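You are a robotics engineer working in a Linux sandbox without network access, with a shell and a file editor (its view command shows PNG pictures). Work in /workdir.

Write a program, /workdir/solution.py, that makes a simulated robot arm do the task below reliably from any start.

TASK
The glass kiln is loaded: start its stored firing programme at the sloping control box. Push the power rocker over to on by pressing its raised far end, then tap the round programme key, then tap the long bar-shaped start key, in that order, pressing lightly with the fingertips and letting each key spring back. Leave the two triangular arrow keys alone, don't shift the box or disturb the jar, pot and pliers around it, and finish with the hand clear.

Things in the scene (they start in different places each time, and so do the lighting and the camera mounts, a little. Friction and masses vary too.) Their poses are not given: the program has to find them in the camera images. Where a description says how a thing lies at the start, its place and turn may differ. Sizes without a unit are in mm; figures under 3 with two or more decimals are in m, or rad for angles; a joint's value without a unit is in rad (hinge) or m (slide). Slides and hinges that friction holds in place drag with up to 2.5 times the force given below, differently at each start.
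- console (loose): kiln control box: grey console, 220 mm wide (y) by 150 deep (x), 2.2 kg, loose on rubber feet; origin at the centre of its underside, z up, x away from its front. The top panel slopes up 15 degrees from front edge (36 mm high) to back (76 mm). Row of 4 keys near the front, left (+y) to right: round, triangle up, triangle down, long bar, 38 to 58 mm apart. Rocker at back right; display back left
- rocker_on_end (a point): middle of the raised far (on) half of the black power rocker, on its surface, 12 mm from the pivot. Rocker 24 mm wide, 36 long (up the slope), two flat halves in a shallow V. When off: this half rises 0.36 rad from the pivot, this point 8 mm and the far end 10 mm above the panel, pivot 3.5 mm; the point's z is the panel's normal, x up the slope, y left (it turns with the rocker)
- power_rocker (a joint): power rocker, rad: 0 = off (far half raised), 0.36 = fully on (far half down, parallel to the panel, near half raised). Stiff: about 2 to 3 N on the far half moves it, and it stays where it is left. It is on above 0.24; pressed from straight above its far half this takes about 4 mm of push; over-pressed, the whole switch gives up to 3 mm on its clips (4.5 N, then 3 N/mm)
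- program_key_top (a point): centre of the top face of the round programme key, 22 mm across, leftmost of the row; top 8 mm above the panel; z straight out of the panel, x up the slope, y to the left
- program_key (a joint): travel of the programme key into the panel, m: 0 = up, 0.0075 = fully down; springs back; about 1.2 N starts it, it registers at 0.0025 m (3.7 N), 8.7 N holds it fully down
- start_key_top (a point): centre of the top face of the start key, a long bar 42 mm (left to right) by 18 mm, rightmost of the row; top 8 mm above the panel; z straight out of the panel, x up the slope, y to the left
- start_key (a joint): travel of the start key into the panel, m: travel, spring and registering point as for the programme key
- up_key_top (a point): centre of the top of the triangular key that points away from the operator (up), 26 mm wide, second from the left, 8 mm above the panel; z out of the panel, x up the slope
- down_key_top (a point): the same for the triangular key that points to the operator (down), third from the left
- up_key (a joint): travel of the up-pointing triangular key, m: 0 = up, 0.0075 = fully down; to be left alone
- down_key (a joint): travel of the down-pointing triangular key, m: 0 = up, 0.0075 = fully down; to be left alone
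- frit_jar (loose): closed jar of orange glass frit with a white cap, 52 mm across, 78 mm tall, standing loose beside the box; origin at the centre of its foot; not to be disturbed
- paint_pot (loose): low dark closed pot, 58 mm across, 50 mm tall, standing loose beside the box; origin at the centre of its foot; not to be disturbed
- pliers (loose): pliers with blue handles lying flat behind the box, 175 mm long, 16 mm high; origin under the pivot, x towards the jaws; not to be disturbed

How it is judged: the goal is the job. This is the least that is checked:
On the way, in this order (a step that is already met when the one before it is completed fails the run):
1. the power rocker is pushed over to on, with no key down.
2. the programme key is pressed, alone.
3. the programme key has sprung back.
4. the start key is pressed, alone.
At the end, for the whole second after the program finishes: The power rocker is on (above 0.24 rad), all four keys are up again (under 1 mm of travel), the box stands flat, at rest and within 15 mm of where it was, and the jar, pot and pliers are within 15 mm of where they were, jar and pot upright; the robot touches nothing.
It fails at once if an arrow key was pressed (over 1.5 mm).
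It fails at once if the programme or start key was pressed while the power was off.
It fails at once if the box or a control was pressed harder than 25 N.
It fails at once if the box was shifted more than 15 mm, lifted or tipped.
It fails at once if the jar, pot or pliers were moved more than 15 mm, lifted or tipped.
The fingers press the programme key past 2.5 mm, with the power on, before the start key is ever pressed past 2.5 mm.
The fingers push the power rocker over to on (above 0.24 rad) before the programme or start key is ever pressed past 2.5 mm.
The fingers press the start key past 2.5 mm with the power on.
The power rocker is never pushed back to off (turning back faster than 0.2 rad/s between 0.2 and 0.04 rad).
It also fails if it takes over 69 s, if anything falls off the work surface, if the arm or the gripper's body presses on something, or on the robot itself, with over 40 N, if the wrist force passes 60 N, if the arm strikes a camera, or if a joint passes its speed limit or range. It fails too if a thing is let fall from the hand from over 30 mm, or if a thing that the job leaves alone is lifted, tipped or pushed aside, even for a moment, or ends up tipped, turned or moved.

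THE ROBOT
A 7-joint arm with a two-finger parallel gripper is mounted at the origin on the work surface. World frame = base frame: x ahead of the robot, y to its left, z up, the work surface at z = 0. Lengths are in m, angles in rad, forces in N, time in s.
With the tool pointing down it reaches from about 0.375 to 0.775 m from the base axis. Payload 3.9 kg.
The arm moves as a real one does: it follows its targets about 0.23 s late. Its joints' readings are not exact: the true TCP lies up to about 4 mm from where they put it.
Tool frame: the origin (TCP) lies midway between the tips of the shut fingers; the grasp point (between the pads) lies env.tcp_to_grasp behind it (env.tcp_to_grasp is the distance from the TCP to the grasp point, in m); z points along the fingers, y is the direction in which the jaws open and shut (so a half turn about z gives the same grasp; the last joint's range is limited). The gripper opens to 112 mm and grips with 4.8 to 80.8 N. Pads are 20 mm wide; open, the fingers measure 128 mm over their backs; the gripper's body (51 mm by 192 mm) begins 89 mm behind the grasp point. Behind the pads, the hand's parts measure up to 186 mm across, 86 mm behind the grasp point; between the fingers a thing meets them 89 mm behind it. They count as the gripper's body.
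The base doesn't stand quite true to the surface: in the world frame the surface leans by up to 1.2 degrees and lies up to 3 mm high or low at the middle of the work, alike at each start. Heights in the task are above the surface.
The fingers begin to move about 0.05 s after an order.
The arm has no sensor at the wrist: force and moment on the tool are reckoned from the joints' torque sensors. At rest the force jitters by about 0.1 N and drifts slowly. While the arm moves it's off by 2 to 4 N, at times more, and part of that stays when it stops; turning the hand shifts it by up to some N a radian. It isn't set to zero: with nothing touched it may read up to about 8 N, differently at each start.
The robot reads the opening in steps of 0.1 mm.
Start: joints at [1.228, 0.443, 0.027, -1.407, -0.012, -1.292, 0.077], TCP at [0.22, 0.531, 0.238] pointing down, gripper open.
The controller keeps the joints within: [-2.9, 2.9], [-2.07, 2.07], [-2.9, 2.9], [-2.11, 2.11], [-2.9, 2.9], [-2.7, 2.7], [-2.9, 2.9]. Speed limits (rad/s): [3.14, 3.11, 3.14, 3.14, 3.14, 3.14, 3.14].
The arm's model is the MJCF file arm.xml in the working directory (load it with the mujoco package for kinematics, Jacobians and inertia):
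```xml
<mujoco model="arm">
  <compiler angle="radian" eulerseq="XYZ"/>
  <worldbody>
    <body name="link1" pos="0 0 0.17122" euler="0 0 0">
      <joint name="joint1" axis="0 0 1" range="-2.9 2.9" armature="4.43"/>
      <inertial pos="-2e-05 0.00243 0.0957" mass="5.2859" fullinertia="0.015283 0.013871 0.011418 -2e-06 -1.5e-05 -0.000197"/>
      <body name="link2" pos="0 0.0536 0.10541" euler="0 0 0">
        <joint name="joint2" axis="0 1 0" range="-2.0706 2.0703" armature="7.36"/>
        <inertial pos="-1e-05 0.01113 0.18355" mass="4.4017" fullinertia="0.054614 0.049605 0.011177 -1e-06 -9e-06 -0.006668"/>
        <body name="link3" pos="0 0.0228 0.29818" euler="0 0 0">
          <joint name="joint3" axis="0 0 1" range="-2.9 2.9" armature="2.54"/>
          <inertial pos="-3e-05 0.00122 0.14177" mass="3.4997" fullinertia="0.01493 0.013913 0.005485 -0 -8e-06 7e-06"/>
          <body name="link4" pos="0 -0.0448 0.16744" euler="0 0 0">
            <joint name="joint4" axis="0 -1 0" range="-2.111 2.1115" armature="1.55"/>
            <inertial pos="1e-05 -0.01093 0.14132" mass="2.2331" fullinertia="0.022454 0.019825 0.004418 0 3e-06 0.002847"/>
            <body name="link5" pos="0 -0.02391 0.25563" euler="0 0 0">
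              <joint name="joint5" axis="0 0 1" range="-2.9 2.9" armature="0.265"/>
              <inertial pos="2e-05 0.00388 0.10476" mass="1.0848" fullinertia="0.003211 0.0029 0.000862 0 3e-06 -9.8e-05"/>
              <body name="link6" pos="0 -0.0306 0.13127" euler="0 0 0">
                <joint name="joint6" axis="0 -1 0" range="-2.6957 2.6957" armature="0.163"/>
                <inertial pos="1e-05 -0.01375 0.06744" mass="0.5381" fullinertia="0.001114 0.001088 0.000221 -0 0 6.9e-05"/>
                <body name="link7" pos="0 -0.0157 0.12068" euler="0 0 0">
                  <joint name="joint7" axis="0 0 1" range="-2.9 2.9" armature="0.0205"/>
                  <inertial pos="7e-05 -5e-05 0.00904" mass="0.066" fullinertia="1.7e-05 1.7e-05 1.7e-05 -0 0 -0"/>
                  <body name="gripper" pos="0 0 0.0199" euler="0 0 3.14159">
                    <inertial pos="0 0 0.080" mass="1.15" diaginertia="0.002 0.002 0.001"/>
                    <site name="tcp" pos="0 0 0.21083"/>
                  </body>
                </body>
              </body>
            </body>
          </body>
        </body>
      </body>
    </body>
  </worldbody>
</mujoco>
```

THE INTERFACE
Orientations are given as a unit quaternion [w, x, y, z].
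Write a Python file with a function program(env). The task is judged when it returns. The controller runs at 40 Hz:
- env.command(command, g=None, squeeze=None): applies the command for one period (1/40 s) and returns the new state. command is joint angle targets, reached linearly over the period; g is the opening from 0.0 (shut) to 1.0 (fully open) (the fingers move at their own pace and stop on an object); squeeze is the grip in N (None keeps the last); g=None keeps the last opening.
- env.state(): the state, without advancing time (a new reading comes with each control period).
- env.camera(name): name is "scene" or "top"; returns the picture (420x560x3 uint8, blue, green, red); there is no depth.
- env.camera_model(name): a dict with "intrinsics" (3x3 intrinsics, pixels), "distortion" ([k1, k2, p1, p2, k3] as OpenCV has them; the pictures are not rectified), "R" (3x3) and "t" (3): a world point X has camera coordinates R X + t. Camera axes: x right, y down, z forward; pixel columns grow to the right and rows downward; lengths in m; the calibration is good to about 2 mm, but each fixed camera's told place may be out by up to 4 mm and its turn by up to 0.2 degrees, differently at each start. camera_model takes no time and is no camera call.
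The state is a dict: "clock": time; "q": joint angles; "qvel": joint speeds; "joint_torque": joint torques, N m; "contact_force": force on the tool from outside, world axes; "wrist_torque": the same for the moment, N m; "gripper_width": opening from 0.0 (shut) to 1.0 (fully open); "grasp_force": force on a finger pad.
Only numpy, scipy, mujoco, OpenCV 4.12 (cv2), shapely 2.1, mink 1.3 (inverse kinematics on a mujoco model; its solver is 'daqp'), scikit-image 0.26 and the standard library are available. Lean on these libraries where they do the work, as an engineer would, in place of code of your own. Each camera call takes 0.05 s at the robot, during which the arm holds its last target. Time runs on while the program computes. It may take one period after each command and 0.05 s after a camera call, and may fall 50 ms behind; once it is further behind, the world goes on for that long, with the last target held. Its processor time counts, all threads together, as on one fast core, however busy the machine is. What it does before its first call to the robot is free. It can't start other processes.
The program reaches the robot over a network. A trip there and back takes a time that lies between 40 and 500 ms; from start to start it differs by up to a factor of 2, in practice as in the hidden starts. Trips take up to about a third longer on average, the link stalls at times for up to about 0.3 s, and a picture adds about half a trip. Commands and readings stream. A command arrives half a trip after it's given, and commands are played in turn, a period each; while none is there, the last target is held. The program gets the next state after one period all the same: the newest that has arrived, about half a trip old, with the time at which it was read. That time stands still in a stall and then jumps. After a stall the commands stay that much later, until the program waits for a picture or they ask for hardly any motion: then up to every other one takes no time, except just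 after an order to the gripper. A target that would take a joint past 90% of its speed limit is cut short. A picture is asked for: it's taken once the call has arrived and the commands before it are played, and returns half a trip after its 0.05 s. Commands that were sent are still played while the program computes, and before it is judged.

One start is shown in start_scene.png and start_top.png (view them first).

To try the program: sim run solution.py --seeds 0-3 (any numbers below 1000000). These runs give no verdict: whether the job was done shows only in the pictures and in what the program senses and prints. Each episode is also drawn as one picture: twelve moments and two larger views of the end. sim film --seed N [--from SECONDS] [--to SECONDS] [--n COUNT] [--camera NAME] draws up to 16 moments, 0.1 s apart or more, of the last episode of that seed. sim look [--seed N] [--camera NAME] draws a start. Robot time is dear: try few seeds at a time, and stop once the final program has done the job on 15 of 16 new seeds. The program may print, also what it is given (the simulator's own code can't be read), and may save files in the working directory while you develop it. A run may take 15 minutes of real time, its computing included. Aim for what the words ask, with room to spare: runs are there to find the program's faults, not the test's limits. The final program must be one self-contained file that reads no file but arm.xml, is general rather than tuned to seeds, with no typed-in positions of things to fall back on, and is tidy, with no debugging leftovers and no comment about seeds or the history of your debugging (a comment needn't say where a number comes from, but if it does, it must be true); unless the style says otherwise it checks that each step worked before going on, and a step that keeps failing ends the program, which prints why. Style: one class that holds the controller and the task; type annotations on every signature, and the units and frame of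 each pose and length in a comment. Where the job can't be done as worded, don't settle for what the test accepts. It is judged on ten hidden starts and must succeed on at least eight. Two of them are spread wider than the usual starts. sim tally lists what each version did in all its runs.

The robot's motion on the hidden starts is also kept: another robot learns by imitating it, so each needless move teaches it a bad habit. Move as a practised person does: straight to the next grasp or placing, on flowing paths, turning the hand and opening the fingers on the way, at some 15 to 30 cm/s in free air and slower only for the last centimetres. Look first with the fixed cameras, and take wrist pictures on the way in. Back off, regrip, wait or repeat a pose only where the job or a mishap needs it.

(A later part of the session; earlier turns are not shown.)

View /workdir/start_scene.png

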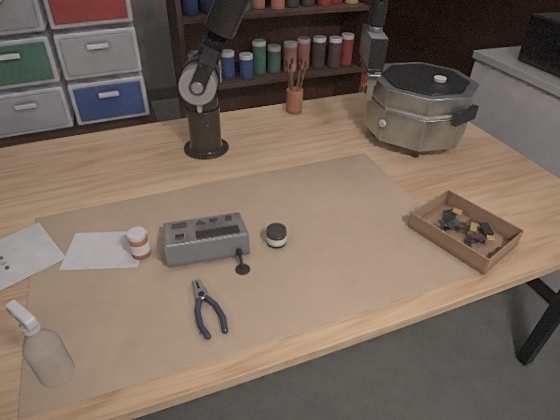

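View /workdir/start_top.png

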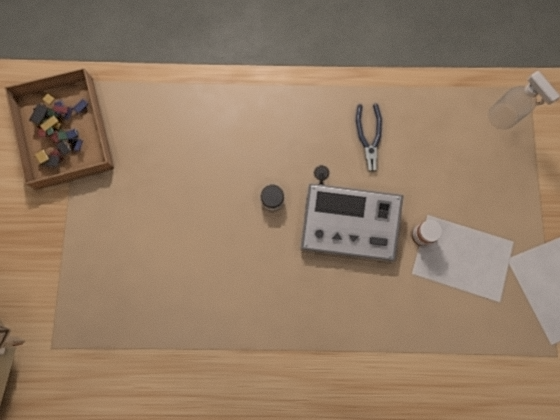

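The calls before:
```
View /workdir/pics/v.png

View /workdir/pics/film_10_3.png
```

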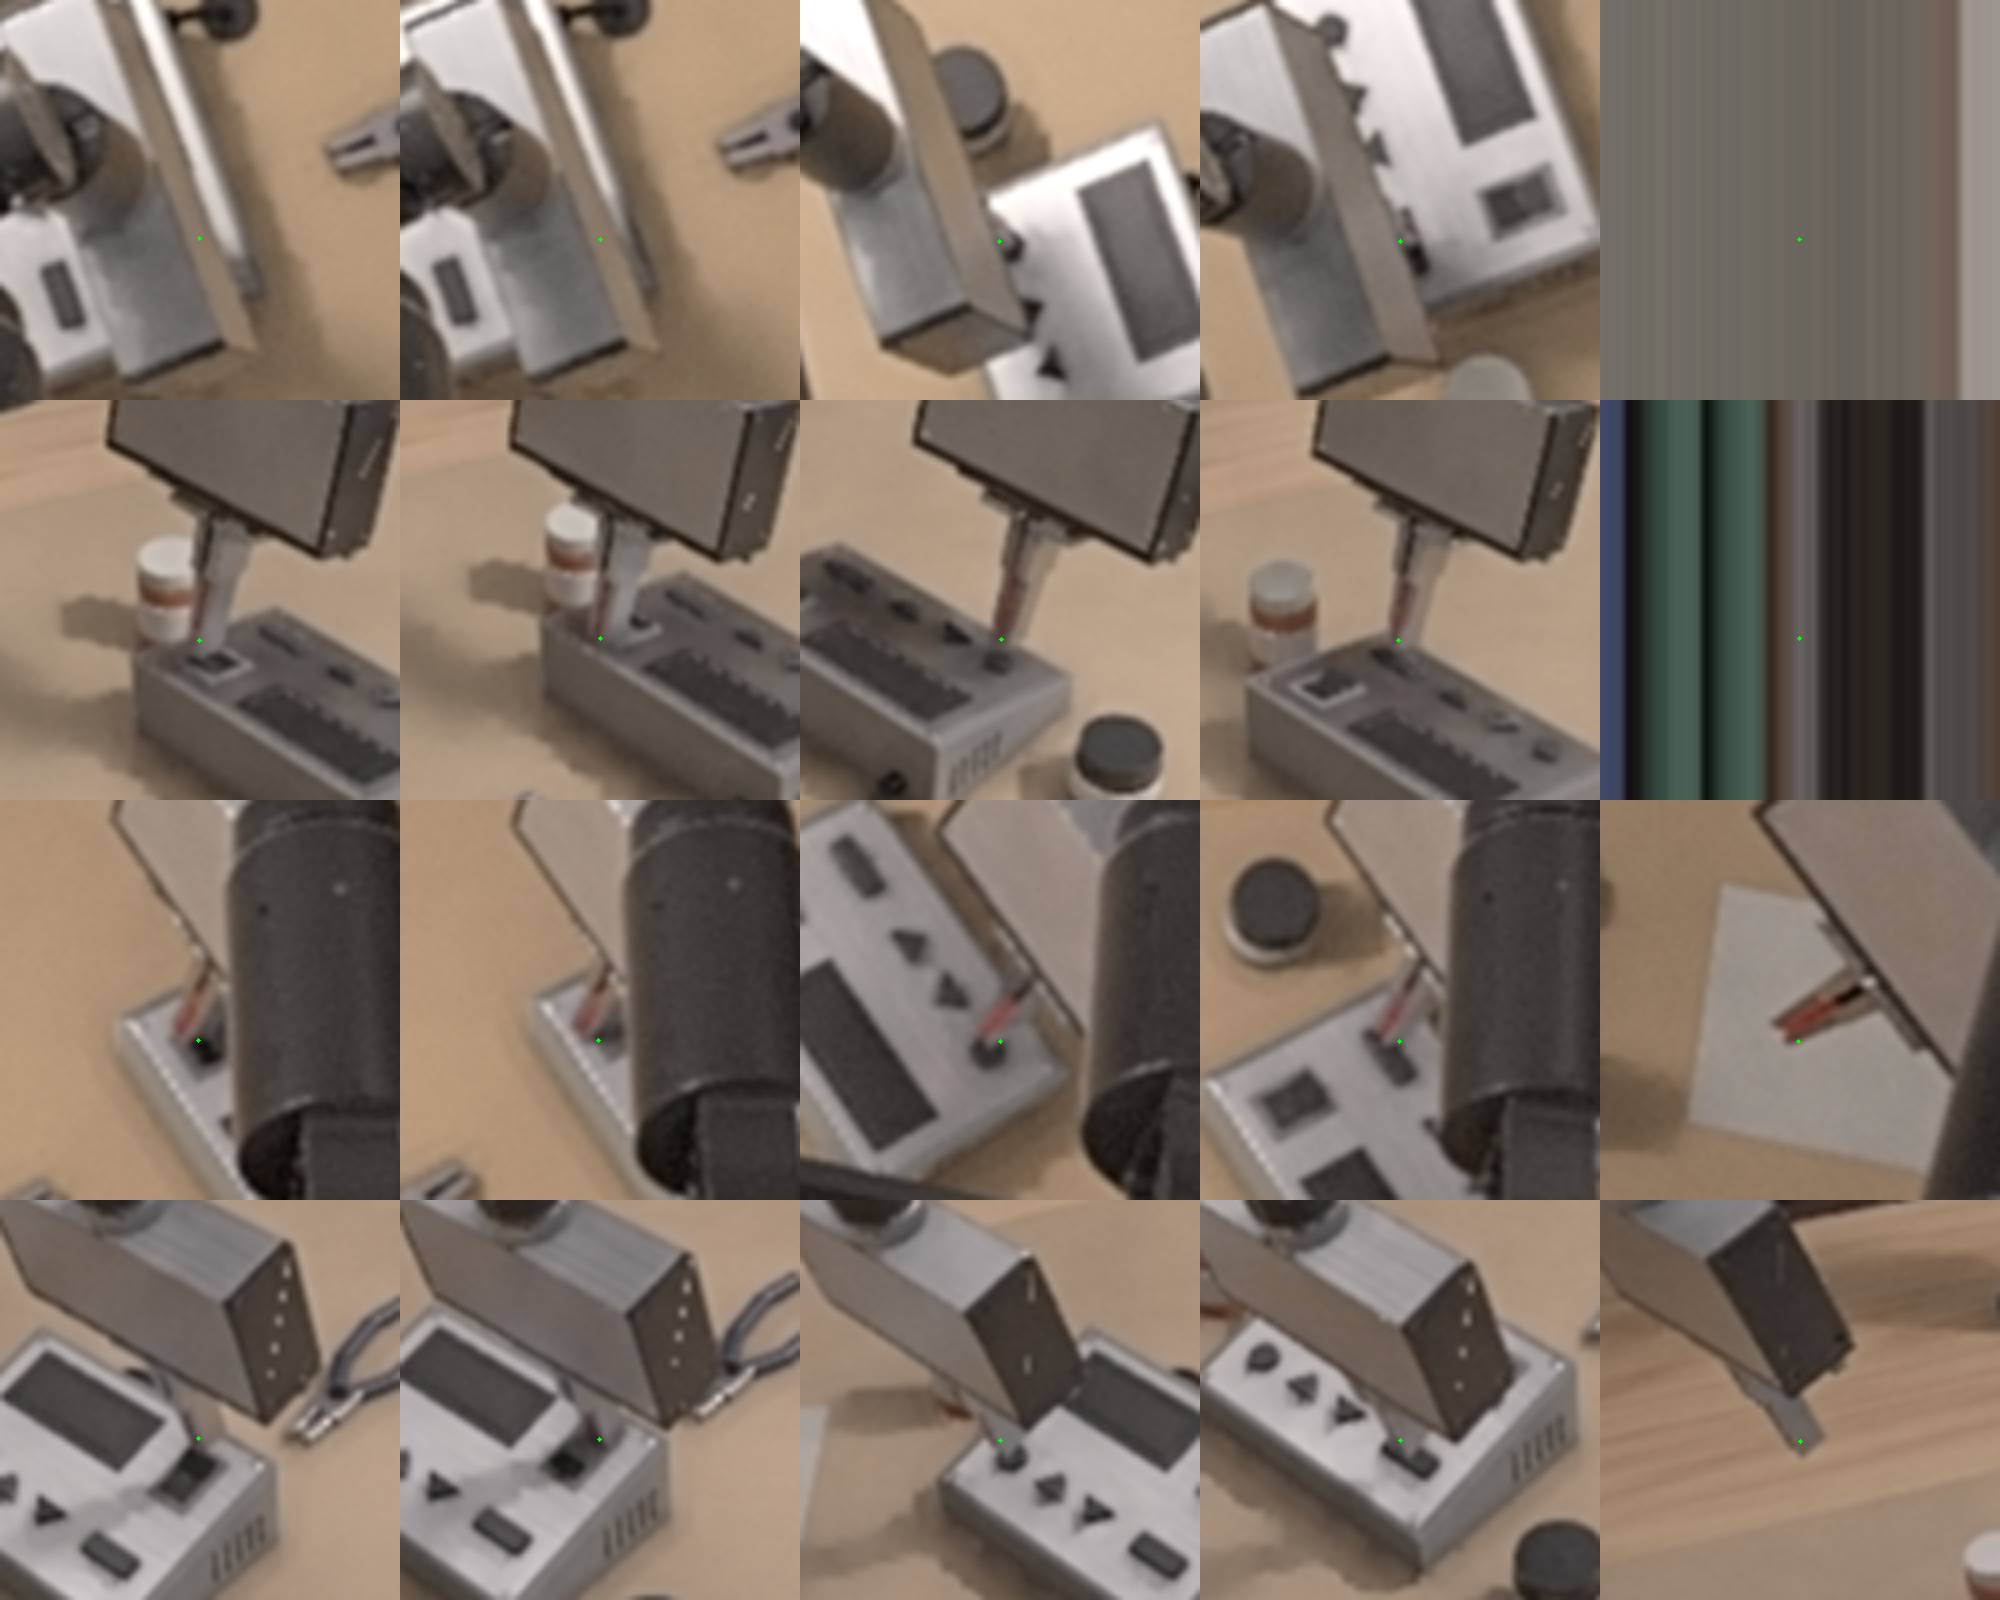

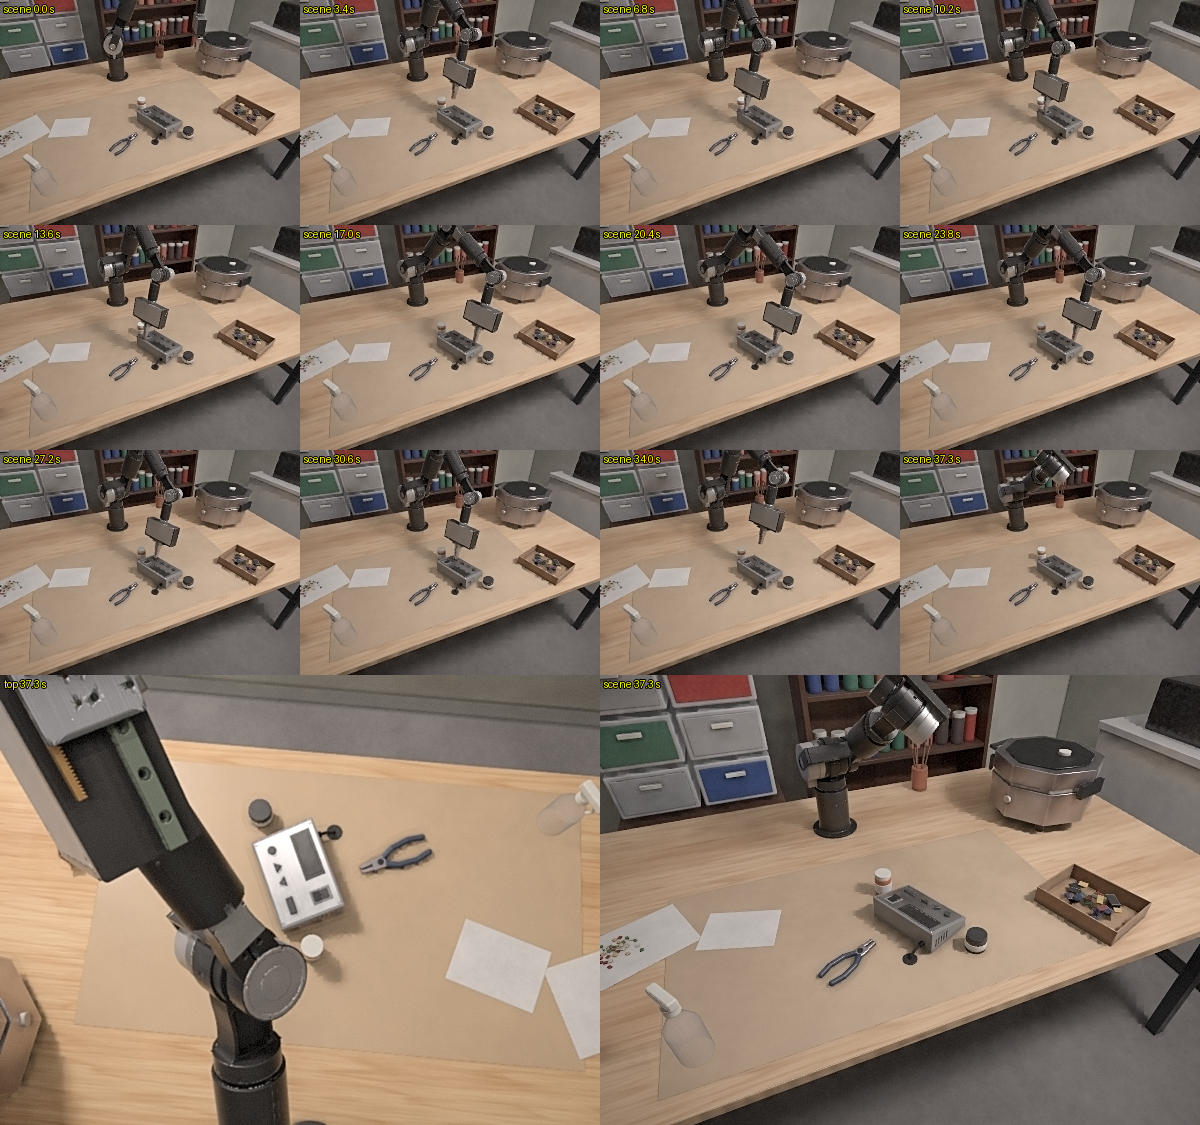

